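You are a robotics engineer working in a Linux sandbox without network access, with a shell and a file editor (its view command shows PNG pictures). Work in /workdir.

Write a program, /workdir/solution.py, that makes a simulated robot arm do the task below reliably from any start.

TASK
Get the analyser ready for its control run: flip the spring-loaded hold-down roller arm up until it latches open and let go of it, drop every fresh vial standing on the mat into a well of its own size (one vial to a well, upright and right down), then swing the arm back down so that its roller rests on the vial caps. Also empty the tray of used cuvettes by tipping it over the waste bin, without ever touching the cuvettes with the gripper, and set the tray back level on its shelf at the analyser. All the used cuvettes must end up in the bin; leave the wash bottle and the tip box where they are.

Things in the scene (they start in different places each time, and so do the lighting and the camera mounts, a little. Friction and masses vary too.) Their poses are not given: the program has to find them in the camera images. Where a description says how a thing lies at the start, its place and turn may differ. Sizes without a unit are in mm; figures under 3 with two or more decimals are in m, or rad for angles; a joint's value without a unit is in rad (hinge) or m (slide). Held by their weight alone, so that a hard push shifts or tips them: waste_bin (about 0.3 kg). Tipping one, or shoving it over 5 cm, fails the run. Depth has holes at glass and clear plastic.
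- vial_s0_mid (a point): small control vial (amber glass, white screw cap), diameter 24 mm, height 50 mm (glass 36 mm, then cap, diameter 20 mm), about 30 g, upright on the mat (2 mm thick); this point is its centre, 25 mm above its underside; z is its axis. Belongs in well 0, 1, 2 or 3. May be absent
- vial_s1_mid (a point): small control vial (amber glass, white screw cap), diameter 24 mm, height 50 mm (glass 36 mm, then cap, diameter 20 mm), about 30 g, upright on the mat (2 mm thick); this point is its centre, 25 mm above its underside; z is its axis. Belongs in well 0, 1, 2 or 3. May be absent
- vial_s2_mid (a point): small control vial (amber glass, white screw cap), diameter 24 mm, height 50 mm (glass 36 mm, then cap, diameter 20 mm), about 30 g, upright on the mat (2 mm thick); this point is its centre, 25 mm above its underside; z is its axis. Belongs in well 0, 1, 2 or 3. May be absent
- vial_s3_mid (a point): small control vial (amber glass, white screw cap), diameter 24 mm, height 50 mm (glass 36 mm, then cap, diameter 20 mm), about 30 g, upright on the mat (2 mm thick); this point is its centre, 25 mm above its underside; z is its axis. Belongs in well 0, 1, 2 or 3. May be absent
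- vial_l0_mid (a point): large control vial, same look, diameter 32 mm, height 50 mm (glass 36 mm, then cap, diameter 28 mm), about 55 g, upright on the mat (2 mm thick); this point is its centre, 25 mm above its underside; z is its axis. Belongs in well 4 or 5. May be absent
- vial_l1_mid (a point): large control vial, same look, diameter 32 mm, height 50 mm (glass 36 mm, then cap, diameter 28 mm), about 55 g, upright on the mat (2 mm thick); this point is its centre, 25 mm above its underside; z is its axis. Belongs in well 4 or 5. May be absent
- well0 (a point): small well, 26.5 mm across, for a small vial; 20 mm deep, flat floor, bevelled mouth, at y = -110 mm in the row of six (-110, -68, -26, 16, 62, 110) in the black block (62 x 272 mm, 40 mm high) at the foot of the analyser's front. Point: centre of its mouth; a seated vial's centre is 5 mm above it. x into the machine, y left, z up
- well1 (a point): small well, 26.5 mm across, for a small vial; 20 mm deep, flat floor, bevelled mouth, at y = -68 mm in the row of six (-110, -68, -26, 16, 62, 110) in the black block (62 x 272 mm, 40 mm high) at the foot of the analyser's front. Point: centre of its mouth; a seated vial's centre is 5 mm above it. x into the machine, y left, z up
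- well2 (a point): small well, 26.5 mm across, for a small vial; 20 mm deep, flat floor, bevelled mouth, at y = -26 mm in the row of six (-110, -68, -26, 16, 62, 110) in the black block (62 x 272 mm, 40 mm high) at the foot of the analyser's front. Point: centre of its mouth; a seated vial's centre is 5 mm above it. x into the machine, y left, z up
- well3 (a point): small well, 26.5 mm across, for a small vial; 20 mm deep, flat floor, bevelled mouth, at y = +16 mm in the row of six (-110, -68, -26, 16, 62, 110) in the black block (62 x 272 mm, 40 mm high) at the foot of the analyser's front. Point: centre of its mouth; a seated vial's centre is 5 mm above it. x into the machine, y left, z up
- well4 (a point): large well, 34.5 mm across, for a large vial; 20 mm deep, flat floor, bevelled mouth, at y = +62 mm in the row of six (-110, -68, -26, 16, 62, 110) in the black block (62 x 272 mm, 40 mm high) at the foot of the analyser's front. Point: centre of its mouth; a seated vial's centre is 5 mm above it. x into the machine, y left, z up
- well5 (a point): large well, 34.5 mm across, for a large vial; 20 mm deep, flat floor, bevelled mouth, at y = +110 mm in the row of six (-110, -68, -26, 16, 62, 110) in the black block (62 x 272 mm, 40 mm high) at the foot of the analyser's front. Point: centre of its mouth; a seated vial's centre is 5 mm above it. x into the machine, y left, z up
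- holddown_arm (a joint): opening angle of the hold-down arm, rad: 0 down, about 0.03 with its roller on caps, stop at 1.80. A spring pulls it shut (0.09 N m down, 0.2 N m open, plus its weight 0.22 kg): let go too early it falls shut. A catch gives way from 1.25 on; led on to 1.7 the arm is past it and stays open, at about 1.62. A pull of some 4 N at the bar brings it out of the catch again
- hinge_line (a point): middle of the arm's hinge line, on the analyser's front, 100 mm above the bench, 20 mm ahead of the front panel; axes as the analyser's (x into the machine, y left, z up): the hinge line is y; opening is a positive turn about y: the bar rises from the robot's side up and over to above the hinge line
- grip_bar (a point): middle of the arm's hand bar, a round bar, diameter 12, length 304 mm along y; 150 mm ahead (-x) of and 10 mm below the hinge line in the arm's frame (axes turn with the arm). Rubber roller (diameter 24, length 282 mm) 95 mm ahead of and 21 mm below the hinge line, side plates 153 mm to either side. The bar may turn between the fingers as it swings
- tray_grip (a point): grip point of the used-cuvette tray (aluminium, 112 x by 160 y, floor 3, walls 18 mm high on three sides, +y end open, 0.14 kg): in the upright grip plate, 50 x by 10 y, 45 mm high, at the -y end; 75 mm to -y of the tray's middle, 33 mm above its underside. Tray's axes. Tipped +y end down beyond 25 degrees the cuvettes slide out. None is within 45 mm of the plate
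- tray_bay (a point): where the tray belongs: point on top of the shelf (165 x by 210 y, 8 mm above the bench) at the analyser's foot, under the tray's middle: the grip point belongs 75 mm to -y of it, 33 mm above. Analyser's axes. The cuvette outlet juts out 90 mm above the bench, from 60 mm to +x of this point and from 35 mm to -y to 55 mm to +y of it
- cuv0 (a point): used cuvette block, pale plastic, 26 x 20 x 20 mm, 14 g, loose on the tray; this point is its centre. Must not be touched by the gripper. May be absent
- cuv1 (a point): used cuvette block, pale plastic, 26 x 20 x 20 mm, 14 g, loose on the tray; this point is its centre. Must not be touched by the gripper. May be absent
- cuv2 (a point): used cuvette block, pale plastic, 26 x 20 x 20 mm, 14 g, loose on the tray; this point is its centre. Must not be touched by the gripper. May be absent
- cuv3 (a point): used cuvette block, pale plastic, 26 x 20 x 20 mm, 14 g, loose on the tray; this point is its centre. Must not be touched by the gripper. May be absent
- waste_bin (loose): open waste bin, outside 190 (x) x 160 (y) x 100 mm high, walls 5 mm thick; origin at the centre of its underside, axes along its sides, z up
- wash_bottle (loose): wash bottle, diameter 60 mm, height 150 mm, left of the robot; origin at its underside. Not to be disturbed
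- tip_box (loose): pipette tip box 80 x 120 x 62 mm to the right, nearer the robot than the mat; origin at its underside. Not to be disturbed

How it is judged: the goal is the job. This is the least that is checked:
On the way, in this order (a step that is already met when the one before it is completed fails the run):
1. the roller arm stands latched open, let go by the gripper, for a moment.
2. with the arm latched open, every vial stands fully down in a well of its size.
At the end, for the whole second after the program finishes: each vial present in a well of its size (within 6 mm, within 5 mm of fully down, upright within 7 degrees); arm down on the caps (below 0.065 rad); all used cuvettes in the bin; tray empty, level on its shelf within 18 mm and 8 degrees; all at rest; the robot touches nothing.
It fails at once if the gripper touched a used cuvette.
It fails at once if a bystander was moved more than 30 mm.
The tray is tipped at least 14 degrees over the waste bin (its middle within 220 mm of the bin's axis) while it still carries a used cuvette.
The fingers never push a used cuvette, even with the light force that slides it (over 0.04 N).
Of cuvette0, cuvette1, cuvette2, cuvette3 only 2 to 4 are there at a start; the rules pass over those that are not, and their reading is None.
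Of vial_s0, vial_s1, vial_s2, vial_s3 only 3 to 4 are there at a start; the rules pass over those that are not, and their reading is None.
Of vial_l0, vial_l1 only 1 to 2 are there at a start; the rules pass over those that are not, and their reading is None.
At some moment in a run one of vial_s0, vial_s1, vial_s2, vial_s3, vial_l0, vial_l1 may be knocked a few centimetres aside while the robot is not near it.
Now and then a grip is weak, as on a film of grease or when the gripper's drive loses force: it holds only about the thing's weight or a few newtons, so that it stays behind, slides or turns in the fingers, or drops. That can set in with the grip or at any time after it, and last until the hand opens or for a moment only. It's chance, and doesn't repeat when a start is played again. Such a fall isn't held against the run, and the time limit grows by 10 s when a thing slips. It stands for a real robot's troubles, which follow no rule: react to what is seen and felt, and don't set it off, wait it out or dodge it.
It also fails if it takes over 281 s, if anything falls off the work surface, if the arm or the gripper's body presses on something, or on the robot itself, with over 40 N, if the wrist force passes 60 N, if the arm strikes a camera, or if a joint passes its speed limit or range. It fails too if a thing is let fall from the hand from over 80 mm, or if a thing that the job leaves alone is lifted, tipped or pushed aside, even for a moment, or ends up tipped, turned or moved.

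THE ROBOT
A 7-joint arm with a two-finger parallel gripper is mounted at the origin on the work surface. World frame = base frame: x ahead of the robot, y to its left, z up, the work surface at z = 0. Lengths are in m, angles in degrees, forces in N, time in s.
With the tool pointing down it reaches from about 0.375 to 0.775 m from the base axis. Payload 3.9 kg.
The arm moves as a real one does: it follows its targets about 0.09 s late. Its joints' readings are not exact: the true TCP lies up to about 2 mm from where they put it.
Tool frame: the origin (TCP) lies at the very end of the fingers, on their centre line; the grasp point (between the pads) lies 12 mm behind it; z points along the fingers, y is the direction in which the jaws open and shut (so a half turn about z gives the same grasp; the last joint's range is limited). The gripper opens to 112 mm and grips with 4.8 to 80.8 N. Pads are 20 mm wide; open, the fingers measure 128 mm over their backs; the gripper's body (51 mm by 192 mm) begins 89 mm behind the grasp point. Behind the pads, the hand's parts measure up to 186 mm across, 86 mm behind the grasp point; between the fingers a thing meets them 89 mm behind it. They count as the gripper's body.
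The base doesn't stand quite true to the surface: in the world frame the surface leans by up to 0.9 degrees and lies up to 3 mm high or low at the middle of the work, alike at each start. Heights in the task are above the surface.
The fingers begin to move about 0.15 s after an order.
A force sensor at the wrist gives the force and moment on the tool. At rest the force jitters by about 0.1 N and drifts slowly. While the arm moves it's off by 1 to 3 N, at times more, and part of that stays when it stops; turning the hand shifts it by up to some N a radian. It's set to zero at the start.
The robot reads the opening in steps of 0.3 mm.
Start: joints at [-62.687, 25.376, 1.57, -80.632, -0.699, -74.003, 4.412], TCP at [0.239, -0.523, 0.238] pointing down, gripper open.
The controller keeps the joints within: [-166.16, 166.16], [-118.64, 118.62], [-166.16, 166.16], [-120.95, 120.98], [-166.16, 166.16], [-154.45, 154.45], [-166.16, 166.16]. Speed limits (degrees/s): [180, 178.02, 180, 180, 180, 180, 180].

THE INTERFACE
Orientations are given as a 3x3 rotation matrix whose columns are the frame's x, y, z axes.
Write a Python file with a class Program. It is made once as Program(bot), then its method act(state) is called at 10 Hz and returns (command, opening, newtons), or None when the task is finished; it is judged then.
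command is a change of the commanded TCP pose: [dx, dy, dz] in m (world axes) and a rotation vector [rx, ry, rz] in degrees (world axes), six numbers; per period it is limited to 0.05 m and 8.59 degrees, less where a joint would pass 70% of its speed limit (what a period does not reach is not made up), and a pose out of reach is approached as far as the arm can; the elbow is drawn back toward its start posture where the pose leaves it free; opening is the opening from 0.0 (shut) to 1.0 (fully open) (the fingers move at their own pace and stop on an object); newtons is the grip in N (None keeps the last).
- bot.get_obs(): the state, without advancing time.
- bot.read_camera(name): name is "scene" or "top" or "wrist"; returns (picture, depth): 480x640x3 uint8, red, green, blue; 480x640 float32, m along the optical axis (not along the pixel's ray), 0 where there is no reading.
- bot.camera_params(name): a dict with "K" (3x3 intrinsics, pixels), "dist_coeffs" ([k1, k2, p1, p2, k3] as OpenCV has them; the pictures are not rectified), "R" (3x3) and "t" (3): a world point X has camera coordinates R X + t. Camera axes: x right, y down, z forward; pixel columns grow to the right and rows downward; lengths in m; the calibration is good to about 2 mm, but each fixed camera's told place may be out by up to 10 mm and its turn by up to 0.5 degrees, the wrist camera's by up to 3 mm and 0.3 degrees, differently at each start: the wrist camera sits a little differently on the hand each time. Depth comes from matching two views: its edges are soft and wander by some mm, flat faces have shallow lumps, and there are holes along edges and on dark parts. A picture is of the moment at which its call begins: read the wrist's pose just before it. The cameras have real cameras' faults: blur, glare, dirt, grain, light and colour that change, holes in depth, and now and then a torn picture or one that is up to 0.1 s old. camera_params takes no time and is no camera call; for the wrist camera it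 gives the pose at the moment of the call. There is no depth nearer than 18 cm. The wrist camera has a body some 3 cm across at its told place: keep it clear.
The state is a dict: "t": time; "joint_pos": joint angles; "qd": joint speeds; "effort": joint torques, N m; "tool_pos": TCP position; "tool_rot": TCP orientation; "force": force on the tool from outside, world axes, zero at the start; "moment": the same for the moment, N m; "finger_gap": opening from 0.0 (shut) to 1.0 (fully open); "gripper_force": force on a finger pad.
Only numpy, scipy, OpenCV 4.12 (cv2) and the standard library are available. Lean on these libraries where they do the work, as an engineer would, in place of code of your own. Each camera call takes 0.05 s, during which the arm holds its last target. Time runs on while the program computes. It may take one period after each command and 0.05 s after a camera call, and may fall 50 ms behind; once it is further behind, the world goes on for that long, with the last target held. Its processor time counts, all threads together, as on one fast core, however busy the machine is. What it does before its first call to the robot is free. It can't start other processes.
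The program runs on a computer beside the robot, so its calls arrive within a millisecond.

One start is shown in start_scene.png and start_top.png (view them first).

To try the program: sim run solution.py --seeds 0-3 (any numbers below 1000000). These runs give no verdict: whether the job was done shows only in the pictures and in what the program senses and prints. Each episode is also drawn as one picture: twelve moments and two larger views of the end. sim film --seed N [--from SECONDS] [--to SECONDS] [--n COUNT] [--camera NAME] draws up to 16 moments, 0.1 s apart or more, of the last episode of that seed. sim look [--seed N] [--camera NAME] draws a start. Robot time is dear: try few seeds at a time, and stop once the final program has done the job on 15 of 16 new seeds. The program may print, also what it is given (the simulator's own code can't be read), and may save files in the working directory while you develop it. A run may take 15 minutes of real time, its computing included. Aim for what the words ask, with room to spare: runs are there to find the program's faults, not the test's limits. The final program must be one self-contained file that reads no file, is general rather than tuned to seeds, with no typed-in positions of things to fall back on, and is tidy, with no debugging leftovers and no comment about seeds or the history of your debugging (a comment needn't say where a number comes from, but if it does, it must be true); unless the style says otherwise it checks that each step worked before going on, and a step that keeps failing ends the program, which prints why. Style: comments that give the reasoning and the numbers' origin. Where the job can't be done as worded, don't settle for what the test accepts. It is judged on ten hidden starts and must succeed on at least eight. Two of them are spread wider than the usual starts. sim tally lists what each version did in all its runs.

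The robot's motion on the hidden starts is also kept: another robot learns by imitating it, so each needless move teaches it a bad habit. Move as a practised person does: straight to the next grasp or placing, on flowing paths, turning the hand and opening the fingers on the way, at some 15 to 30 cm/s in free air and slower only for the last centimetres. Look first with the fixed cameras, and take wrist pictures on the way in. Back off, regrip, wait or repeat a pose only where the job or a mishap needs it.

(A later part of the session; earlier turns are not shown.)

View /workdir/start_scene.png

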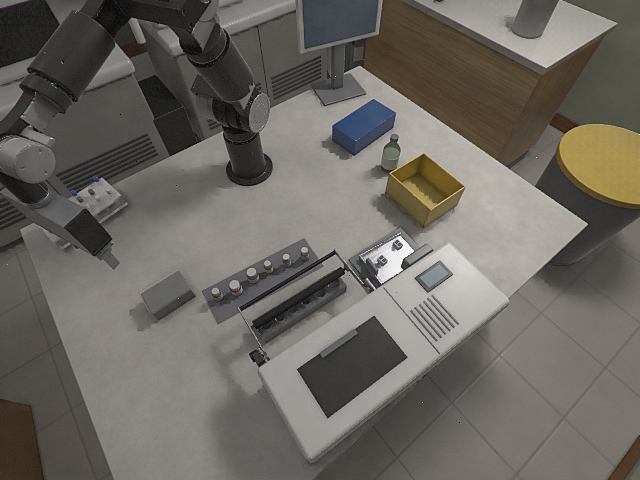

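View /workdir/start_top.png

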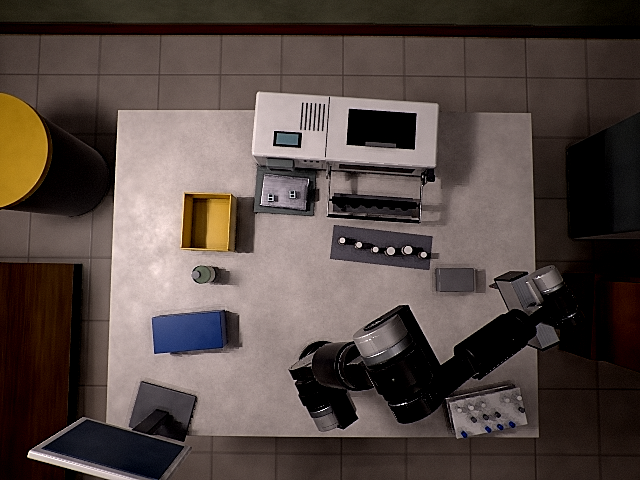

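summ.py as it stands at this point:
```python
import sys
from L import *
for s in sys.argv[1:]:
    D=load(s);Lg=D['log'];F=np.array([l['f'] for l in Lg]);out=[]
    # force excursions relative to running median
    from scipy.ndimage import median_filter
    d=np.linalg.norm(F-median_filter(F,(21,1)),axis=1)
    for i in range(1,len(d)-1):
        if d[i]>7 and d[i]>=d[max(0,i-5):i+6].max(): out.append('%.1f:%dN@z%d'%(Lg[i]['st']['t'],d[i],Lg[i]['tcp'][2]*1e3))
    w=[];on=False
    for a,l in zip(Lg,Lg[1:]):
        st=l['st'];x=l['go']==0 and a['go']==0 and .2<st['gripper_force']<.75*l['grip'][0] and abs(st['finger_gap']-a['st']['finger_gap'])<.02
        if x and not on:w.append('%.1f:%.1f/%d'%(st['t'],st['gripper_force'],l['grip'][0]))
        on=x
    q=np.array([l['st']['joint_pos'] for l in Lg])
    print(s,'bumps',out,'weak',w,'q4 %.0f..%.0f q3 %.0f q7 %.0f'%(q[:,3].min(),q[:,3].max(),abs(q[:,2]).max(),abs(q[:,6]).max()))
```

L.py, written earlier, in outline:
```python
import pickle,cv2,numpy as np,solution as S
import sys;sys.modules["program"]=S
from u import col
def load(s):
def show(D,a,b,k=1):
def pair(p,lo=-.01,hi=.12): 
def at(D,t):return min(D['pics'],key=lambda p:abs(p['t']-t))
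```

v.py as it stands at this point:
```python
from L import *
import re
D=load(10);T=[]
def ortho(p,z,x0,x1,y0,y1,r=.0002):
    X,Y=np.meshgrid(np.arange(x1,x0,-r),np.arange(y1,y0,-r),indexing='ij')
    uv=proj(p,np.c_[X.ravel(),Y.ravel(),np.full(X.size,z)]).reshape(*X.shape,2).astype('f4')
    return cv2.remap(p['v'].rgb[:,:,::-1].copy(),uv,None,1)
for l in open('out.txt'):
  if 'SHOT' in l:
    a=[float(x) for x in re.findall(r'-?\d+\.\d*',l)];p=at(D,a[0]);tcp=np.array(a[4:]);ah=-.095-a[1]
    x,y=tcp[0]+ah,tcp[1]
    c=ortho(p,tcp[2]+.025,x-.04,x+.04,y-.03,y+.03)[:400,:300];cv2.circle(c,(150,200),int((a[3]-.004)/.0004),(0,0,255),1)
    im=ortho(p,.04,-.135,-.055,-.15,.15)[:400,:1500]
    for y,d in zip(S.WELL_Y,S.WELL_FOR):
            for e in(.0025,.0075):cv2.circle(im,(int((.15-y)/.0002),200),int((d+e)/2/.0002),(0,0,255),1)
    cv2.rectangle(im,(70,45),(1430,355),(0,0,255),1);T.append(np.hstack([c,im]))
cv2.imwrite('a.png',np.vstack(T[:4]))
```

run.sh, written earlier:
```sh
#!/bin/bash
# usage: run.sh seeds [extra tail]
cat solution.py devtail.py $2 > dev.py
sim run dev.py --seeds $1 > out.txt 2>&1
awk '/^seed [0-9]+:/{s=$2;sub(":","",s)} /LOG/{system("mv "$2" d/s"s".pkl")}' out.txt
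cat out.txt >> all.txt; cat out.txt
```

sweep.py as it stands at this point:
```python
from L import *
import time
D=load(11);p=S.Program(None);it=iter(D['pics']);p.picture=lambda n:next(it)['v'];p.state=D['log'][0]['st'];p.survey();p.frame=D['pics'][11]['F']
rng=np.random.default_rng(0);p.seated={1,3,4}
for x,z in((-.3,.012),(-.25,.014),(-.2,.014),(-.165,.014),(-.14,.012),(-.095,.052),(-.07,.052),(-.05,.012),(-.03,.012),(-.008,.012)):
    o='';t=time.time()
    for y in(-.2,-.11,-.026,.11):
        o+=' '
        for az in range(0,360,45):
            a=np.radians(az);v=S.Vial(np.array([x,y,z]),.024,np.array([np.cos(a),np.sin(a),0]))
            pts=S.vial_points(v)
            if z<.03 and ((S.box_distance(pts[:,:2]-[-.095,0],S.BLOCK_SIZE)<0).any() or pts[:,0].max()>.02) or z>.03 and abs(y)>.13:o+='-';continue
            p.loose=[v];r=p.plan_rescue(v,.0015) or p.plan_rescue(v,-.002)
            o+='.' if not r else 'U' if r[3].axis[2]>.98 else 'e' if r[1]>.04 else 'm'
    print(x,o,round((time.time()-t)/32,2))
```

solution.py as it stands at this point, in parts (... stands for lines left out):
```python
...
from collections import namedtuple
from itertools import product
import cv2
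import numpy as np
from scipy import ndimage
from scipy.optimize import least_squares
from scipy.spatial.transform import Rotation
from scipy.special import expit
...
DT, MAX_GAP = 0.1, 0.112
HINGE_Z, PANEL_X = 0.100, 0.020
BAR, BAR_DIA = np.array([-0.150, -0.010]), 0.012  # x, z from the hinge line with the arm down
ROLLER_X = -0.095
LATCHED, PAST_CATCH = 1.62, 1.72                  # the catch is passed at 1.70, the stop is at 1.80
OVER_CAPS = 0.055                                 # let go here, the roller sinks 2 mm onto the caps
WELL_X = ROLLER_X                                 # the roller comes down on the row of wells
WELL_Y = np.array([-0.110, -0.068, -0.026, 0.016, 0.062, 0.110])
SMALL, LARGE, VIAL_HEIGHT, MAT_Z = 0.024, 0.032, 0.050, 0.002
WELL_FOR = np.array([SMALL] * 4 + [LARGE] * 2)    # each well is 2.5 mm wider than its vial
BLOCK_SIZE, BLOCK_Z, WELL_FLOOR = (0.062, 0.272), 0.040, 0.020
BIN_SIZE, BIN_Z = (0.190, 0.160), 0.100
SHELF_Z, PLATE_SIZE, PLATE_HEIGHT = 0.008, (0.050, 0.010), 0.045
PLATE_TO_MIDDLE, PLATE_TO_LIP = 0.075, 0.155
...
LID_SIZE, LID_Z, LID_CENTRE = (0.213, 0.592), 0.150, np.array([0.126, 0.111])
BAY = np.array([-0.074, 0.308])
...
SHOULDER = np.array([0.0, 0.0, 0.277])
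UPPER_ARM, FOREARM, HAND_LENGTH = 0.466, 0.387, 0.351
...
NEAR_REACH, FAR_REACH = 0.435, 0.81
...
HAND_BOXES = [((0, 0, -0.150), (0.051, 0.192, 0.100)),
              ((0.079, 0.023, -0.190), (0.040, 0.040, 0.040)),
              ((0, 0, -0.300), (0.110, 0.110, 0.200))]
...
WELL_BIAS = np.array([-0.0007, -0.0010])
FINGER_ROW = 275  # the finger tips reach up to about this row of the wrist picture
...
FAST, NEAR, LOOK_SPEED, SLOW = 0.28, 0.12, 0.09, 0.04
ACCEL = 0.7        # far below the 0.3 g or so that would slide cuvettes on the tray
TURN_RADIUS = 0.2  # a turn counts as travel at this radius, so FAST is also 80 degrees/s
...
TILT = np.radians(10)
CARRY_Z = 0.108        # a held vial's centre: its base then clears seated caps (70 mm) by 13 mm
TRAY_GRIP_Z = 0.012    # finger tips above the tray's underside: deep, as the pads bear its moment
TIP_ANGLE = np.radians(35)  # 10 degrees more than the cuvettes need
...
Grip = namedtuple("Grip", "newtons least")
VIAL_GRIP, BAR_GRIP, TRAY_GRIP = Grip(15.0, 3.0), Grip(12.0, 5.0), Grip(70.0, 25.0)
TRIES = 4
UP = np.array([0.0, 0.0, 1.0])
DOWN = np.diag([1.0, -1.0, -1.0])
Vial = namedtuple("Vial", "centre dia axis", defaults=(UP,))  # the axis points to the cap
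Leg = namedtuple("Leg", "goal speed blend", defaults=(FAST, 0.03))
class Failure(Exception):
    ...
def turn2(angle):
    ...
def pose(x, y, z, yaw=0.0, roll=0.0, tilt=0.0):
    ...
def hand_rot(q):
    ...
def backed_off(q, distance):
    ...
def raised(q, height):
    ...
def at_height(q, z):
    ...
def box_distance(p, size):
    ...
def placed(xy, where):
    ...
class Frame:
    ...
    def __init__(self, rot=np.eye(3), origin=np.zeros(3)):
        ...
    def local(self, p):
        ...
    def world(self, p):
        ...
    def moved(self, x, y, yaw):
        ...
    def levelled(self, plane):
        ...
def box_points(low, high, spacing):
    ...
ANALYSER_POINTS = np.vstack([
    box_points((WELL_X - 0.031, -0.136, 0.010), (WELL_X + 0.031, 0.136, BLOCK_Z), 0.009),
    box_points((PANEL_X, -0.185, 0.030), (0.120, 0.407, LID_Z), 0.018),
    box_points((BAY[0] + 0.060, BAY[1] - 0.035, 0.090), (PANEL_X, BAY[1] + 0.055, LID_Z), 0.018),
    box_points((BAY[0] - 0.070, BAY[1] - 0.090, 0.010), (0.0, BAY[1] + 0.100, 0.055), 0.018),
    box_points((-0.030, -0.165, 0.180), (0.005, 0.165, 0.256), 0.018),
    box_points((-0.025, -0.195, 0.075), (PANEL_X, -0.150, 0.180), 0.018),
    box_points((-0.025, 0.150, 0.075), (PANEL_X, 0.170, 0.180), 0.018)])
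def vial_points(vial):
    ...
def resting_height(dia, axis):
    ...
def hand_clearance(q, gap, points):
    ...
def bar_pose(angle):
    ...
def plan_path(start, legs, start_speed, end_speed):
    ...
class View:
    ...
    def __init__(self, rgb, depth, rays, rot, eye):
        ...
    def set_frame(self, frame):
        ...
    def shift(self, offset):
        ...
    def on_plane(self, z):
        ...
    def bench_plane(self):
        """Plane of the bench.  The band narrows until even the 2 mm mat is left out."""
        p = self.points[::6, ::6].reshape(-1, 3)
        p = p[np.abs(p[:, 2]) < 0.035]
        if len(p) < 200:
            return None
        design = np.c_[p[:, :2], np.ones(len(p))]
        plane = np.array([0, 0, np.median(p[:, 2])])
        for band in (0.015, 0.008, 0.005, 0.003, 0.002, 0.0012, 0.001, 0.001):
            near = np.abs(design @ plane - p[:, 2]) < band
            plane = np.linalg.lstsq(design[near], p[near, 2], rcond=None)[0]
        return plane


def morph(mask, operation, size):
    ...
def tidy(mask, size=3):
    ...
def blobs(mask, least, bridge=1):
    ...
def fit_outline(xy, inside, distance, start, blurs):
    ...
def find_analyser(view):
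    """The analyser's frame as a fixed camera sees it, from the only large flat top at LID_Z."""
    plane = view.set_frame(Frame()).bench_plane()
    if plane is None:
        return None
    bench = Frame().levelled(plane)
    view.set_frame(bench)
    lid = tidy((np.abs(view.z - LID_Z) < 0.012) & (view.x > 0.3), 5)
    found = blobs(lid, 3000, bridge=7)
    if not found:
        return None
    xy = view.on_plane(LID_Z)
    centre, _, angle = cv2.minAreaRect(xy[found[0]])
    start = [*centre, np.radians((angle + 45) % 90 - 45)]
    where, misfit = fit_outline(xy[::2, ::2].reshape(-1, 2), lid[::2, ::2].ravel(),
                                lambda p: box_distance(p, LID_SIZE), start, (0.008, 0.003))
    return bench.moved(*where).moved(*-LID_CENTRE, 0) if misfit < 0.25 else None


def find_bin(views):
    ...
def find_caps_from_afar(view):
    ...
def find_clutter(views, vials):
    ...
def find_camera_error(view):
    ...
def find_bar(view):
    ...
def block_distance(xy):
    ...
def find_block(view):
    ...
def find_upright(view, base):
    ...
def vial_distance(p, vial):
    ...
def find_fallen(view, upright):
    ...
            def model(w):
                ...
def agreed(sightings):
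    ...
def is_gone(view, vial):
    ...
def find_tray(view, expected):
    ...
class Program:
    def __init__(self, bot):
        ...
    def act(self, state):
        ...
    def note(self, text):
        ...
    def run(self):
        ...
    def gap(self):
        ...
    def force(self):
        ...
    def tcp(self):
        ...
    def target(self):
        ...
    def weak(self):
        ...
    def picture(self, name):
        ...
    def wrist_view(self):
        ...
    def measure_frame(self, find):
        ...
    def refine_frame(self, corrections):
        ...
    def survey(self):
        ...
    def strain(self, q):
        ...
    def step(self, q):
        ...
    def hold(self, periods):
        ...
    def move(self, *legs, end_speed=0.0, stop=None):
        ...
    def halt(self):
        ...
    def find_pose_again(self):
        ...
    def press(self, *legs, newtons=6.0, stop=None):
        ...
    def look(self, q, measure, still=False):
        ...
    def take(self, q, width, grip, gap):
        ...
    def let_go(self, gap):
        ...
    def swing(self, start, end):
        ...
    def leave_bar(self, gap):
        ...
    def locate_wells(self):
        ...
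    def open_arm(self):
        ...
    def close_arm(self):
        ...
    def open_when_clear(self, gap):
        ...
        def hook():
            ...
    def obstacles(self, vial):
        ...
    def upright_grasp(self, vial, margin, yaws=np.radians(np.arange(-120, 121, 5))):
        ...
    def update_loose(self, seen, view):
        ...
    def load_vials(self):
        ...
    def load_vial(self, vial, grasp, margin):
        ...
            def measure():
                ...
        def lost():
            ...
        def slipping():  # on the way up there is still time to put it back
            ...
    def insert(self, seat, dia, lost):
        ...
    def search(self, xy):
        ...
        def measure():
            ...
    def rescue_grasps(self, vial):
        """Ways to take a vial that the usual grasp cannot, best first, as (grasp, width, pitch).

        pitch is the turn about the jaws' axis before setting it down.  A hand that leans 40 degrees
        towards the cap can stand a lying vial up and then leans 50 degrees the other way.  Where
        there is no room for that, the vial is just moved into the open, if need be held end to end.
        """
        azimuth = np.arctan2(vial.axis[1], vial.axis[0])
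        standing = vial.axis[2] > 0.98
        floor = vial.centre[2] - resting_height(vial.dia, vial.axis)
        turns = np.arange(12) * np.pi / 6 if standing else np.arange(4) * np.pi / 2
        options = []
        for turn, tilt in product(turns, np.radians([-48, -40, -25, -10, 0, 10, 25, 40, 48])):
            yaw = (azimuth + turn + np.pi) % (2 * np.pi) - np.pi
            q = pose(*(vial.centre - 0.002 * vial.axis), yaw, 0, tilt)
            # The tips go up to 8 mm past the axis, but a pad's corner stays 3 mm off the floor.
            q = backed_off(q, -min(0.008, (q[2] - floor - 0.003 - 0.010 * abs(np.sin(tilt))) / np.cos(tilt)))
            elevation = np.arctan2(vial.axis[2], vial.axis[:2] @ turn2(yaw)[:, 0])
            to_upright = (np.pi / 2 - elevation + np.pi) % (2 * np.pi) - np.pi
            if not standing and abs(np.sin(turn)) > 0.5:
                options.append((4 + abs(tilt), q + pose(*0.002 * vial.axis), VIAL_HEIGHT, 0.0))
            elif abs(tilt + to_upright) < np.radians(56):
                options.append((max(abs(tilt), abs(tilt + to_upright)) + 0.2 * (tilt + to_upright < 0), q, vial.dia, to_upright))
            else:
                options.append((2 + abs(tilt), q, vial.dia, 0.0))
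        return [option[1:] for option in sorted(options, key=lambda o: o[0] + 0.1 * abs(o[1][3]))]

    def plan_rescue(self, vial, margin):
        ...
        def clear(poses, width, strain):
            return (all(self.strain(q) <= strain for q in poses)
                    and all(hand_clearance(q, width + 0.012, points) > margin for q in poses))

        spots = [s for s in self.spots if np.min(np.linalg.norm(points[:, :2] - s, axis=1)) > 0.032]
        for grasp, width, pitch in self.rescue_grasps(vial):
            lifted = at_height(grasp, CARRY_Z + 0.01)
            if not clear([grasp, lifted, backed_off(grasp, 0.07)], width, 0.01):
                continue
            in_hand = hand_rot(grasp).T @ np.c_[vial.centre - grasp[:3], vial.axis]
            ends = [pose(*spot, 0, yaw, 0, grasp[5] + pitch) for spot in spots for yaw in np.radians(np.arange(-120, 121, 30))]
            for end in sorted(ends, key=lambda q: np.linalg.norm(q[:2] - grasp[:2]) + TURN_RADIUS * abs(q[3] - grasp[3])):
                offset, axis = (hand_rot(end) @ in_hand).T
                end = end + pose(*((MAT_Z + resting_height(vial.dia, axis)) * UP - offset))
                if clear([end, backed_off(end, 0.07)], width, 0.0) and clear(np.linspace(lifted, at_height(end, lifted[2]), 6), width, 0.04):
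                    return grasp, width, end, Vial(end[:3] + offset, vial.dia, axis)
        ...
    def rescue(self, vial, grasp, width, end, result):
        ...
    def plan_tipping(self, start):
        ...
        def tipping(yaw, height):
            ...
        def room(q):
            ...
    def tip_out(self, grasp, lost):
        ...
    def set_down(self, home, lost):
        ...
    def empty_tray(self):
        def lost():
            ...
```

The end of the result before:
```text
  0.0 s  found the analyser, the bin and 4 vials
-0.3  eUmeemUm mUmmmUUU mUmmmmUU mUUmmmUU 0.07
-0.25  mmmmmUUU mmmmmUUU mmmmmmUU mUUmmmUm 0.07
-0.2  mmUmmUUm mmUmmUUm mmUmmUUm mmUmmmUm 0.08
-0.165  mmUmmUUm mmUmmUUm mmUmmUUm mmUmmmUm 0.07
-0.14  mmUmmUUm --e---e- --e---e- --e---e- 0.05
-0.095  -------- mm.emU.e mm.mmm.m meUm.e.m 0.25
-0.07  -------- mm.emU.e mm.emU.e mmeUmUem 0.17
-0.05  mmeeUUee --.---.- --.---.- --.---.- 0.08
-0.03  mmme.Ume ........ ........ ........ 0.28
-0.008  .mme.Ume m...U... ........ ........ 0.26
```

```bash
cd /workdir; python3 - <<'E'
exec(open('ed.py').read())
rep("np.radians([-48, -40, -25, -10, 0, 10, 25, 40, 48])","np.radians([-48, -40, -25, -10, 0, 10, 18, 25, 32, 40, 48])")
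rep("if not clear([grasp, lifted, backed_off(grasp, 0.07)], width, 0.01):","if not clear([*np.linspace(grasp, lifted, 3), backed_off(grasp, 0.07)], width, 0.01 if margin > 0 else 0.035):")
rep('''                offset, axis = (hand_rot(end) @ in_hand).T
''','''                offset, axis = (hand_rot(end) @ in_hand).T
                if abs(axis[0]) > 0.3:  # if it stays lying, then along y, where the hand can lean to either side
                    continue
''')
save()
E
sed -i "s/            o+='.' if not r else/            if r and r[3].axis[2]<.98:\n                p.loose=[r[3]];r2=p.plan_rescue(r[3],.0015)\n                if not r2 or r2[3].axis[2]<.98:o+='!';continue\n            o+='.' if not r else/" sweep.py; python3 sweep.py
```

```text
  0.0 s  found the analyser, the bin and 4 vials
-0.3  eU!!emUm mU!!!UUU mU!!!mUU mUU!!mUU 0.09
-0.25  m!!!!UUU m!!!!UUU m!!!!mUU mUU!!mUm 0.1
-0.2  m!U!!UUm m!U!!UUm m!U!!UUm m!U!!mUm 0.09
-0.165  m!U!!UUm m!U!!UUm m!U!!UUm m!U!!mUm 0.1
-0.14  m!U!!UUm --!---e- --!---e- --!---e- 0.07
-0.095  -------- !!.!!U.e !e.eme.e !eU!mm.m 0.21
-0.07  -------- !!.U!U.m !!.UmU.m !!eUmUem 0.23
-0.05  m!eeUUee --.---.- --.---.- --.---.- 0.13
-0.03  m!me.Ume !.e.m.e. !.e.m.e. ........ 0.4
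-0.008  e!meeUme !...U... !.e.U.e. ........ 0.42
```

```bash
cd /workdir; python3 - <<'E'
exec(open('ed.py').read())
span("            ends = [pose(*spot","        return None\n\n    def rescue(self",'''            ends = []
            for spot, yaw in product(spots, np.radians(np.arange(-120, 121, 30))):
                end = pose(*spot, 0, yaw, 0, grasp[5] + pitch)
                offset, axis = (hand_rot(end) @ in_hand).T
                end[:3] += (MAT_Z + resting_height(vial.dia, axis)) * UP - offset
                # A vial that stays lying is laid along y, best with its cap away from the arm's
                # base, since that is the side to which the hand has room to lean.
                if abs(axis[0]) < 0.3:
                    cost = np.linalg.norm(end[:2] - grasp[:2]) + TURN_RADIUS * abs(yaw - grasp[3])
                    ends.append((cost - axis[1] * np.sign(self.frame.world(end[:3])[1]), end,
                                 Vial(end[:3] + offset, vial.dia, axis)))
            for _, end, result in sorted(ends, key=lambda e: e[0]):
                if (clear([end, backed_off(end, 0.07)], width, 0.0)
                        and clear(np.linspace(lifted, at_height(end, lifted[2]), 6), width, 0.04)):
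                    return grasp, width, end, result
''')
save()
E
python3 sweep.py; ./run.sh 11,12,13,14 exp3.py;  python3 summ.py 11 12 13 14
```

```text
  0.0 s  found the analyser, the bin and 4 vials
-0.3  eUm!emUm mUmmmUUU mUmmmmUU mUUmmmUU 0.13
-0.25  mmmmmUUU mmmmmUUU mmmmmmUU mUUmmmUm 0.14
-0.2  mmUmmUUm mmUmmUUm mmUmmUUm mmUmmmUm 0.14
-0.165  mmUmmUUm mmUmmUUm mmUmmUUm mmUmmmUm 0.14
-0.14  mmUmmUUm --!---e- --!---e- --!---e- 0.09
-0.095  -------- mm.mmU.e me.eme.e meUmmm.m 0.22
-0.07  -------- mm.UmU.m m!.UmU.m m!eUmUem 0.24
-0.05  mmeeUUee --.---.- --.---.- --.---.- 0.13
-0.03  mmme.Ume m.e.m.e. m.e.m.e. ........ 0.41
-0.008  emmeeUme m...U... m.e.U.e. ........ 0.45
seed 11: ran (37.51 s, 0.16 s of it while the program computed)
  peaks (forces smoothed over 0.04 s; joint_speed as a share of its limit): {'wrist_N': 9.62, 'joint_speed': 0.51}
  printed:
    LOG d/r400030517.pkl
      0.0 s  found the analyser, the bin and 4 vials
      8.9 s  the arm is latched open
     14.9 s  vial in well 4
    INJECT drop [-0.184 -0.128  0.116]
     20.9 s  the vial has dropped
     23.2 s  1 vials seated, 2 loose, 0 of them fallen
     24.6 s  1 vials seated, 3 loose, 1 of them fallen
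     29.7 s  vial in well 0
     35.9 s  vial in well 1
     36.2 s  stopped: the remaining vials lie where the hand cannot get at them
seed 12: ran (117.09 s, 0.29 s of it while the program computed)
  peaks (forces smoothed over 0.04 s; joint_speed as a share of its limit): {'wrist_N': 22.52, 'joint_speed': 0.7}
  printed:
    LOG d/r400210967.pkl
      0.0 s  found the analyser, the bin and 5 vials
      9.0 s  the arm is latched open
     15.1 s  the vial has caught on the well's mouth
     17.2 s  vial in well 4
    INJECT drop [-0.19   0.06   0.114]
     22.9 s  the vial has dropped
     25.1 s  1 vials seated, 4 loose, 1 of them fallen
     25.1 s  picking up a stray vial
     32.7 s  1 vials seated, 4 loose, 1 of them fallen
     32.7 s  picking up a stray vial
     50.9 s  the vial has caught on the well's mouth
     52.5 s  vial in well 3
     59.0 s  the vial has caught on the well's mouth
     60.7 s  vial in well 2
    INJECT drop [-0.121 -0.123  0.11 ]
     65.6 s  the vial has dropped
     67.9 s  3 vials seated, 2 loose, 1 of them fallen
     67.9 s  picking up a stray vial
     77.6 s  3 vials seated, 2 loose, 1 of them fallen
     77.6 s  picking up a stray vial
     92.7 s  vial in well 0
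     98.7 s  vial in well 5
    104.8 s  the arm is down
    115.7 s  the tray is empty and back on its shelf
    115.7 s  done
seed 13: ran (76.79 s, 0.14 s of it while the program computed)
  peaks (forces smoothed over 0.04 s; joint_speed as a share of its limit): {'wrist_N': 29.02, 'joint_speed': 0.7}
  printed:
    LOG d/r400094523.pkl
      0.0 s  found the analyser, the bin and 4 vials
      8.8 s  the arm is latched open
     13.3 s  vial in well 3
    INJECT drop [-0.194  0.096  0.1  ]
     18.2 s  the vial has dropped
     20.4 s  1 vials seated, 3 loose, 1 of them fallen
     25.7 s  vial in well 4
     31.8 s  vial in well 2
     32.1 s  picking up a stray vial
     39.6 s  3 vials seated, 1 loose, 1 of them fallen
     39.6 s  picking up a stray vial
    INJECT drop [-0.117 -0.044  0.114]
     54.6 s  the vial has dropped
     56.9 s  4 vials seated, 0 loose, 0 of them fallen
     62.6 s  the arm is down
     75.4 s  the tray is empty and back on its shelf
     75.4 s  done
seed 14: ran (77.92 s, 0.12 s of it while the program computed)
  peaks (forces smoothed over 0.04 s; joint_speed as a share of its limit): {'wrist_N': 33.56, 'joint_speed': 0.7}
  printed:
    LOG d/r400549844.pkl
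      0.0 s  found the analyser, the bin and 5 vials
      8.7 s  the arm is latched open
     13.6 s  vial in well 4
    INJECT drop [-0.181  0.036  0.115]
     19.0 s  the vial has dropped
     21.3 s  1 vials seated, 4 loose, 1 of them fallen
     21.3 s  picking up a stray vial
     38.4 s  vial in well 3
     44.0 s  vial in well 2
    INJECT drop [-0.112 -0.116  0.112]
     49.7 s  the vial has caught on the well's mouth
     51.4 s  the vial has caught on the well's mouth
     53.1 s  vial in well 0
     59.1 s  vial in well 5
     65.1 s  the arm is down
     76.6 s  the tray is empty and back on its shelf
     76.6 s  done
seed 11 drawn, picture: /workdir/pics/film_31_11.png
seed 12 drawn, picture: /workdir/pics/film_31_12.png
seed 13 drawn, picture: /workdir/pics/film_31_13.png
seed 14 drawn, picture: /workdir/pics/film_31_14.png
4 run
11 bumps ['4.8:10N@z151', '5.4:7N@z230'] weak ['12.1:10.3/15'] q4 -118..-57 q3 13 q7 106
12 bumps ['4.9:10N@z152', '6.1:8N@z244', '14.8:9N@z61', '15.4:11N@z67', '16.3:10N@z60', '50.5:11N@z61', '52.4:17N@z57', '58.5:13N@z60', '60.3:8N@z59', '73.9:22N@z7', '102.5:9N@z232'] weak ['96.0:9.2/15'] q4 -121..-55 q3 94 q7 147
13 bumps ['5.5:7N@z241', '23.0:7N@z26', '37.1:22N@z6', '54.3:33N@z76', '60.3:9N@z232'] weak ['67.3:34.0/70'] q4 -121..-49 q3 57 q7 145
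14 bumps ['5.3:7N@z235', '38.0:18N@z58', '49.4:32N@z68', '51.0:32N@z68', '52.3:26N@z68', '53.0:20N@z51', '59.2:13N@z56', '62.6:9N@z233', '64.8:14N@z87'] weak [] q4 -121..-46 q3 60 q7 144
```

```bash
cd /workdir; cat > v.py <<'E'
from L import *
D=load(12);show(D,11.9,17.3);print();show(D,57.6,60.8);print(load(11)['log'][-1]['loose'])
D=load(14);print();show(D,37.3,38.5)
E
python3 v.py
```

```text
11.93 [-226.2   25.4   29. ] [ 2.8 -0.2 16.5] [65.  0. 10.] F [ 1.8  0.4 -1. ] gap 31.4 gf 15.0 [ -23   25    6 -119   15  -36  -91]
12.03 [-225.5   25.4   36.8] [ 2.1 -0.2 16.4] [65.  0. 10.] F [ 2.2 -1.  -0.3] gap 31.4 gf 15.0 [ -23   25    5 -118   15  -37  -91]
12.12 [-224.1   25.2   46.3] [ 0.8 -0.  14.6] [65.  0. 10.] F [ 2.5 -0.1  0. ] gap 31.4 gf 15.0 [ -22   24    5 -118   15  -38  -91]
12.22 [-223.4   25.4   55.2] [ 0.1 -0.2 13.5] [65.  0. 10.] F [ 1.3 -0.6 -0.9] gap 31.4 gf 15.0 [ -22   23    5 -117   15  -39  -91]
12.32 [-223.1   25.6   63.4] [-0.2 -0.4 15.9] [65.  0. 10.] F [ 2.3 -0.4 -0.5] gap 31.4 gf 15.0 [ -22   22    4 -117   15  -40  -91]
12.43 [-223.3   25.7   71.9] [ 1.8  0.  23.7] [64.  0. 10.] F [ 1.7 -0.2 -1.1] gap 31.4 gf 15.0 [ -22   21    4 -116   14  -42  -90]
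12.53 [-223.2   25.6   83.6] [ 8.2  1.9 22.7] [61.  0. 10.] F [ 1.9  0.5 -1.2] gap 31.4 gf 15.0 [ -21   20    3 -116   14  -43  -90]
12.62 [-219.6   26.    98.6] [15.5  4.6  9.4] [55.  0. 10.] F [1.3 0.3 0.3] gap 31.4 gf 15.0 [ -20   19    3 -115   14  -45  -87]
12.72 [-211.4   27.5  108.4] [20.4  6.8 -0.4] [48.  0. 10.] F [ 1.8 -0.6  0.6] gap 31.4 gf 15.0 [ -19   18    2 -114   14  -46  -83]
12.82 [-201.7   31.1  112.6] [23.8  6.9 -4.6] [42.  0. 10.] F [ 0.1 -0.2  0.7] gap 31.4 gf 15.0 [ -17   18    1 -113   14  -46  -76]
12.93 [-188.5   34.8  113.9] [23.5  6.8 -5.9] [35.  0. 10.] F [ 1.4 -0.5  0.4] gap 31.4 gf 15.0 [ -15   19   -1 -112   14  -45  -69]
13.03 [-175.4   39.2  113.8] [23.6  6.1 -5.8] [28.  0. 10.] F [ 1.9 -0.4 -0.1] gap 31.4 gf 15.0 [ -12   20   -2 -111   14  -44  -61]
13.12 [-162.5   42.9  113.8] [23.6  6.1 -5.8] [22.  0. 10.] F [ 0.7 -0.1 -0.9] gap 31.4 gf 15.0 [ -10   20   -4 -110   14  -43  -53]
13.22 [-149.5   46.7  113.9] [23.7  6.  -5.9] [15.  0. 10.] F [ 1.3 -0.9 -0.2] gap 31.4 gf 15.0 [  -7   21   -5 -108   13  -42  -45]
13.32 [-136.5   50.4  114. ] [23.6  5.9 -6. ] [ 8.  0. 10.] F [ 1.7 -0.3 -0.8] gap 31.4 gf 15.0 [  -4   23   -7 -107   13  -42  -36]
13.43 [-123.5   54.1  114.1] [21.   5.1 -7.8] [ 3.  0. 10.] F [ 0.7 -0.9 -0.7] gap 31.4 gf 15.0 [  -1   24   -9 -105   12  -42  -28]
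13.53 [-111.1   57.7  113.7] [ 14.4   3.2 -15.8] [ 0.  0. 10.] F [ 0.9 -1.5 -0. ] gap 31.4 gf 15.0 [   1   25  -11 -103   12  -42  -20]
13.62 [-101.2   60.7  110.6] [  4.9   0.3 -24.5] [-0.  0. 10.] F [ 1.3 -0.7  0.6] gap 31.4 gf 15.0 [   3   27  -12 -102   12  -41  -15]
13.72 [-96.   62.1 101.9] [ -0.3  -1.1 -22.9] [-0.  0. 10.] F [-0.4  0.4 -0.5] gap 31.4 gf 15.0 [   4   28  -12 -102   12  -40  -12]
13.82 [-92.9  60.8  92.1] [ -3.4   0.2 -16.6] [-0.  0. 10.] F [ 1.  -1.3  0.3] gap 31.4 gf 15.0 [   4   29  -12 -102   12  -39  -12]
13.93 [-94.5  62.1  82.6] [ -1.8  -1.1 -10.6] [-0.  0. 10.] F [ 0.1 -0.   0. ] gap 31.4 gf 15.0 [   3   30  -12 -103   12  -38  -12]
14.03 [-95.2  62.   77.3] [-1.1 -1.  -8.8] [-0.  0. 10.] F [ 1.  -0.9 -0.2] gap 31.4 gf 15.0 [   3   30  -11 -103   11  -37  -12]
14.12 [-95.4  61.2  73.2] [-0.9 -0.2 -8.2] [-0.  0. 10.] F [ 0.9 -0.5  0. ] gap 31.4 gf 15.0 [   3   30  -11 -103   11  -37  -11]
14.22 [-95.7  60.8  69.2] [-0.6  0.2 -7.7] [-0.  0. 10.] F [ 1.4 -1.  -0.5] gap 31.4 gf 15.0 [   2   31  -10 -104   11  -36  -11]
14.32 [-95.9  60.7  65.2] [-0.3  0.3 -7.2] [-0.  0. 10.] F [ 0.3 -0.7 -0.2] gap 31.4 gf 15.0 [   2   31  -10 -104   11  -36  -11]
14.43 [-93.6  60.4  62.8] [-2.1  0.8 -1. ] [-0.  0. 10.] F [ 3.3 -0.2  9.5] gap 31.4 gf 15.0 [   2   31  -10 -104   11  -35  -11]
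14.53 [-92.4  60.4  61.6] [-2.8  1.1 -1. ] [-0.  0. 10.] F [3.1 0.3 9.8] gap 31.4 gf 15.0 [   2   31   -9 -104   11  -35  -11]
14.62 [-92.3  60.4  61.4] [-2.4  1.4 -1. ] [-0.  0. 10.] F [ 3.5 -0.4  9.4] gap 31.4 gf 15.0 [   2   31   -9 -104   11  -35  -11]
14.72 [-92.   60.5  61.2] [-2.1  1.5 -1. ] [-0.  0. 10.] F [ 4.  -1.   9.6] gap 31.4 gf 15.0 [   1   31   -9 -104   10  -35  -11]
14.82 [-91.8  60.5  61. ] [-1.7  1.7 -1. ] [-0.  0. 10.] F [ 4.3 -1.3 10.1] gap 31.4 gf 15.0 [   1   31   -9 -104   10  -35  -11]
14.93 [-91.6  60.6  60.8] [-1.4  1.9 -1. ] [-0.  0. 10.] F [ 3.9 -2.  10.1] gap 31.4 gf 15.0 [   1   31   -9 -104   10  -35  -10]
15.03 [-91.5  60.6  60.6] [-1.   2.1 -1. ] [-0.  0. 10.] F [ 4.  -2.7  9.3] gap 31.4 gf 15.0 [   1   31   -9 -104   10  -35  -10]
15.12 [-91.3  60.7  60.4] [-1.6  1.9  3.5] [-0.  0. 10.] F [ 3.9 -2.6  9. ] gap 31.4 gf 15.0 [   1   31   -8 -104   10  -35  -10]
15.22 [-91.1  60.7  60.3] [-2.4  1.6 11.9] [-0.  0. 10.] F [ 3.8 -2.   9. ] gap 31.4 gf 15.0 [   1   31   -8 -104    9  -35  -10]
15.32 [-93.2  60.7  61.7] [-0.9  1.3 18.6] [-0.  0. 10.] F [ 3.9 -2.6  1.3] gap 31.4 gf 15.0 [   1   31   -8 -104    9  -35  -10]
15.43 [-97.9  61.3  67.6] [ 3.5  0.6 16.4] [-0.  0. 10.] F [ 0.2 -0.3 -1.8] gap 31.4 gf 15.0 [   1   30   -8 -104    9  -37   -9]
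15.53 [-96.6  61.3  77.4] [2.1 0.5 3.1] [-0.  0. 10.] F [ 0.7 -0.9  0.3] gap 31.4 gf 15.0 [   1   29   -8 -104    9  -38   -9]
15.62 [-95.   61.4  82.4] [ 0.5  0.5 -5.4] [-0.  0. 10.] F [ 0.3 -0.8  0.8] gap 31.4 gf 15.0 [   1   29   -8 -103    8  -38   -9]
15.72 [-94.3  61.9  82.1] [-0.2 -0.1 -8.6] [-0.  0. 10.] F [-0.1 -0.8 -0.6] gap 31.4 gf 15.0 [   1   29   -8 -103    8  -38   -9]
15.82 [-91.3  61.8  81.6] [ -3.2  -0.  -11.6] [-0.  0. 10.] F [ 0.8 -0.9  0.1] gap 31.4 gf 15.0 [   0   29   -8 -104    8  -37   -9]
15.93 [-92.1  61.7  77.2] [ -2.4   0.1 -10.7] [-0.  0. 10.] F [ 0.3 -0.8 -0.5] gap 31.4 gf 15.0 [   0   29   -7 -104    8  -37   -9]
16.02 [-93.2  61.6  72. ] [-1.3  0.2 -9. ] [-0.  0. 10.] F [ 0.9 -1.  -0.5] gap 31.4 gf 15.0 [   0   30   -7 -104    8  -36   -9]
16.12 [-93.8  61.6  67.3] [-0.7  0.3 -7.8] [-0.  0. 10.] F [ 0.4 -1.2  0.2] gap 31.4 gf 15.0 [   0   30   -7 -104    8  -36   -9]
16.23 [-94.1  61.5  63.2] [-0.4  0.3 -7.2] [-0.  0. 10.] F [ 0.6 -0.7  1.1] gap 31.4 gf 15.0 [   0   30   -7 -105    8  -35   -9]
16.32 [-91.9  60.8  60.8] [-2.   0.9 -1. ] [-0.  0. 10.] F [ 4.6 -2.  10. ] gap 31.4 gf 15.0 [   0   31   -7 -105    8  -35   -9]
16.43 [-90.7  60.7  59.5] [-2.6  0.9 -1. ] [-0.  0. 10.] F [ 4.1 -1.5  9.8] gap 31.4 gf 15.0 [   0   31   -6 -105    8  -34   -9]
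16.52 [-90.6  60.6  59.4] [-2.1  0.8 -1. ] [-0.  0. 10.] F [ 4.5 -0.7  9.6] gap 31.4 gf 15.0 [   0   31   -6 -105    8  -34   -9]
16.62 [-90.5  60.5  59.3] [-1.7  0.7 -1. ] [-0.  0. 10.] F [ 4.4 -0.7  9.3] gap 31.4 gf 15.0 [  -1   31   -6 -105    8  -34   -9]
16.73 [-90.4  60.5  59.2] [-1.2  0.5 -1. ] [-0.  0. 10.] F [ 4.5 -0.6  9.1] gap 31.4 gf 15.0 [  -1   31   -6 -105    8  -34   -9]
16.82 [-90.3  60.5  59. ] [-0.7  0.4 -1. ] [-0.  0. 10.] F [ 3.6 -0.5  6.3] gap 31.4 gf 15.0 [  -1   31   -6 -105    8  -34   -8]
16.93 [-91.7  60.6  58.1] [ 0.7  0.3 -3.6] [-0.  0. 10.] F [ 2.2 -1.   0.3] gap 31.4 gf 15.0 [  -1   31   -6 -105    8  -34   -8]
17.02 [-92.2  60.6  56.6] [ 1.2  0.4 -6.6] [-0.  0. 10.] F [ 3.5 -1.5  0.6] gap 31.4 gf 15.0 [  -1   31   -6 -105    8  -34   -8]
17.12 [-92.2  60.7  53.7] [ 1.2  0.3 -7.7] [-0.  0. 10.] F [ 2.8 -1.3  0.3] gap 31.4 gf 15.0 [  -1   31   -6 -105    7  -34   -8]
17.23 [-90.7  60.7  50. ] [-0.3  0.3 -4. ] [-0.  0. 10.] F [ 0.6 -0.6 -0.8] gap 31.4 gf 15.0 [  -1   32   -6 -105    7  -34   -8]

57.63 [-97.7 -26.9 100.9] [  1.4   0.5 -21.9] [-0.  0. 10.] F [-0.7 -0.7 -1. ] gap 23.5 gf 15.0 [ -5  31 -15 -98  16 -43 -25]
57.73 [-94.1 -27.4  90.8] [ -2.1   1.  -15.3] [-0.  0. 10.] F [ 1.1 -1.2 -0.2] gap 23.5 gf 15.0 [ -5  32 -14 -99  16 -41 -25]
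57.83 [-95.4 -25.6  81.1] [-0.9 -0.8 -9.1] [-0.  0. 10.] F [ 0.1 -1.  -0.7] gap 23.5 gf 15.0 [ -5  32 -14 -99  16 -40 -25]
57.93 [-96.1 -26.2  75.9] [-0.1 -0.2 -7.4] [-0.  0. 10.] F [ 0.6 -1.1 -0.6] gap 23.5 gf 15.0 [  -6   32  -13 -100   16  -40  -25]
58.03 [-96.5 -27.   71.8] [ 0.3  0.5 -6.8] [-0.  0. 10.] F [ 0.9 -0.5 -0.4] gap 23.5 gf 15.0 [  -6   33  -13 -100   16  -39  -24]
58.13 [-96.9 -27.3  67.7] [ 0.7  0.8 -6.2] [-0.  0. 10.] F [ 0.6 -1.2  0. ] gap 23.5 gf 15.0 [  -7   33  -12 -100   15  -39  -24]
58.23 [-97.1 -27.4  63.8] [ 0.9  0.9 -5.8] [-0.  0. 10.] F [-0.2 -0.7  0.8] gap 23.5 gf 15.0 [  -7   33  -12 -100   15  -38  -24]
58.33 [-94.3 -27.7  61.9] [-1.5  1.7 -1. ] [-0.  0. 10.] F [ 2.9  0.6 13. ] gap 23.5 gf 15.0 [  -7   33  -11 -100   15  -38  -24]
58.43 [-93.1 -27.8  60.5] [-2.3  2.2 -1. ] [-0.  0. 10.] F [ 4.4  0.2 13.3] gap 23.5 gf 15.0 [  -8   33  -11 -101   15  -37  -24]
58.53 [-92.9 -27.8  60.2] [-2.1  2.6 -1. ] [-0.  0. 10.] F [ 4.4  0.3 14.4] gap 23.5 gf 15.0 [  -8   33  -10 -101   14  -37  -24]
58.63 [-92.5 -27.6  59.7] [-2.1  2.9 -1. ] [-0.  0. 10.] F [ 4.  -0.9 13.2] gap 23.5 gf 15.0 [  -8   33  -10 -101   14  -37  -23]
58.73 [-92.  -27.5  59.2] [-2.1  3.2 -1. ] [-0.  0. 10.] F [ 4.5 -1.2 13.1] gap 23.5 gf 15.0 [  -8   33  -10 -101   14  -37  -23]
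58.83 [-91.6 -27.3  58.7] [-2.1  3.4 -1. ] [-0.  0. 10.] F [ 4.7 -1.7 12.6] gap 23.5 gf 15.0 [  -8   33  -10 -101   14  -37  -23]
58.93 [-91.2 -27.1  58.2] [-2.1  3.7 -1. ] [-0.  0. 10.] F [ 4.4 -3.  11.2] gap 23.5 gf 15.0 [  -8   33   -9 -101   13  -37  -22]
59.03 [-90.8 -27.   57.7] [-2.7  3.3  2.9] [-0.  0. 10.] F [ 4.6 -3.3 12. ] gap 23.5 gf 15.0 [  -8   33   -9 -101   13  -37  -22]
59.13 [-90.7 -26.8  57.2] [-3.2  2.7 10.3] [-0.  0. 10.] F [ 5.5 -2.6  8.9] gap 23.5 gf 15.0 [  -9   33   -9 -101   13  -37  -22]
59.23 [-93.6 -26.   57.3] [-0.7  1.6 17.2] [-0.  0. 10.] F [ 3.8 -2.6 -1.4] gap 23.5 gf 15.0 [  -9   33   -9 -101   13  -37  -22]
59.33 [-97.3 -25.4  63.3] [ 2.6  0.6 18. ] [-0.  0. 10.] F [-0.3 -1.2 -0.9] gap 23.5 gf 15.0 [  -9   32   -9 -101   12  -38  -21]
59.43 [-99.6 -24.7  71.1] [ 4.8 -0.3 12.9] [-0.  0. 10.] F [ 0.1 -1.   0. ] gap 23.5 gf 15.0 [  -9   32   -9 -101   12  -39  -21]
59.53 [-98.2 -25.3  79. ] [3.4 0.3 1.5] [-0.  0. 10.] F [ 0.2 -0.8  0.2] gap 23.5 gf 15.0 [  -9   31   -8 -101   11  -40  -21]
59.63 [-97.  -25.6  81.9] [ 2.1  0.6 -4.9] [-0.  0. 10.] F [ 0.2 -0.7  0. ] gap 23.5 gf 15.0 [  -9   31   -8 -100   11  -40  -21]
59.73 [-95.7 -25.3  81.7] [ 0.9  0.3 -8.2] [-0.  0. 10.] F [ 0.1 -1.  -0.5] gap 23.5 gf 15.0 [  -9   31   -8 -100   11  -40  -21]
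59.83 [-92.8 -26.   80.6] [ -2.    0.9 -10.6] [-0.  0. 10.] F [ 1.3 -0.7  0.8] gap 23.5 gf 15.0 [ -10   31   -8 -101   11  -39  -20]
59.93 [-93.8 -25.9  75.7] [-1.   0.9 -9.2] [-0.  0. 10.] F [ 1.  -0.4 -0.5] gap 23.5 gf 15.0 [ -10   31   -7 -101   11  -39  -20]
60.03 [-94.9 -25.9  70.4] [ 0.1  0.9 -7.4] [-0.  0. 10.] F [ 0.9 -1.4 -0.5] gap 23.5 gf 15.0 [ -10   31   -7 -101   11  -38  -20]
60.13 [-95.4 -25.9  65.8] [ 0.6  0.9 -6.3] [-0.  0. 10.] F [ 0.8 -0.8 -1.1] gap 23.5 gf 15.0 [ -10   32   -7 -101   11  -38  -20]
60.23 [-95.7 -25.9  61.7] [ 0.9  0.9 -5.7] [-0.  0. 10.] F [ 0.7 -0.8  0. ] gap 23.5 gf 15.0 [ -10   32   -7 -102   11  -37  -20]
60.33 [-93.9 -26.6  59.1] [-0.3  1.6 -1. ] [-0.  0. 10.] F [ 1.9 -0.8  8.2] gap 23.5 gf 15.0 [ -10   32   -6 -102   11  -37  -20]
60.43 [-94.7 -26.3  56.4] [ 0.5  1.3 -1.8] [-0.  0. 10.] F [ 1.6 -1.7 -0.9] gap 23.5 gf 15.0 [ -11   32   -6 -102   10  -36  -20]
60.53 [-94.6 -26.3  56.2] [ 0.4  1.3 -6.1] [-0.  0. 10.] F [ 1.9 -2.   0.6] gap 23.5 gf 15.0 [ -11   32   -6 -102   10  -36  -20]
60.63 [-94.6 -26.2  53.5] [ 0.4  1.2 -7.5] [-0.  0. 10.] F [ 2.8 -2.1  0.6] gap 23.5 gf 15.0 [ -11   33   -6 -102   10  -36  -20]
60.73 [-94.8 -26.2  48.7] [ 0.6  1.2 -2.7] [-0.  0. 10.] F [ 2.7 -2.5 -0.3] gap 23.5 gf 15.0 [ -11   33   -6 -102   10  -35  -20]
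[(array([ 0.0076, -0.0958,  0.0134]), 0.024, array([-0.0387, -0.9988, -0.0289]))]

37.37 [-97.   14.5  76. ] [-0.3  0.5 -7.5] [-0.  0. 10.] F [ 0.8 -0.3 -0.5] gap 23.5 gf 15.0 [-13  38 -19 -92  24 -45 -42]
37.47 [-97.5  13.9  71.8] [ 0.3  1.1 -6.8] [-0.  0. 10.] F [ 0.3  0.4 -0.1] gap 23.5 gf 15.0 [-13  38 -18 -92  24 -44 -42]
37.57 [-97.9  13.9  67.7] [ 0.6  1.1 -6.2] [-0.  0. 10.] F [ 0.7 -0.2 -0.2] gap 23.5 gf 15.0 [-14  38 -18 -93  23 -44 -42]
37.67 [-98.1  13.9  63.7] [ 0.8  1.1 -5.7] [-0.  0. 10.] F [-0.2  0.8  1.5] gap 23.5 gf 15.0 [-14  38 -17 -93  23 -43 -41]
37.77 [-95.7  13.7  61.7] [-1.4  1.9 -1. ] [-0.  0. 10.] F [ 2.8  3.8 15.4] gap 23.5 gf 15.0 [-15  38 -16 -93  22 -43 -41]
37.87 [-94.7  13.9  59.8] [-2.2  2.2 -1. ] [-0.  0. 10.] F [ 5.8  1.9 14.7] gap 23.5 gf 15.1 [-15  38 -15 -93  22 -42 -41]
37.97 [-94.2  14.1  58.6] [-2.5  2.6 -1. ] [-0.  0. 10.] F [ 6.8  3.  17.9] gap 23.5 gf 15.0 [-15  38 -15 -93  21 -42 -40]
38.07 [-94.2  14.4  56.5] [-2.5  2.4 -2.4] [-0.  0. 10.] F [ 4.  -0.5  1.2] gap 23.5 gf 15.0 [-16  38 -14 -93  21 -42 -40]
38.17 [-96.5  15.1  53.4] [ 0.2  1.5 -3.8] [-0.  0. 10.] F [ 6.2 -1.4  1.3] gap 23.5 gf 15.0 [-16  38 -14 -94  20 -41 -40]
38.27 [-96.7  15.1  50.9] [ 0.3  1.6 -4.9] [-0.  0. 10.] F [ 4.8 -1.   1.1] gap 23.5 gf 15.0 [-16  38 -13 -94  20 -41 -39]
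38.37 [-96.5  15.2  48.5] [ 0.2  1.5 -2.5] [-0.  0. 10.] F [ 4.4 -1.6  0.8] gap 23.5 gf 15.0 [-17  38 -13 -94  20 -40 -39]
38.47 [-96.6  15.2  46.5] [ 0.2  1.5 -0.5] [-0.  0. 10.] F [ 5.2 -1.6  1. ] gap 23.5 gf 15.0 [-17  38 -12 -95  19 -40 -39]
```

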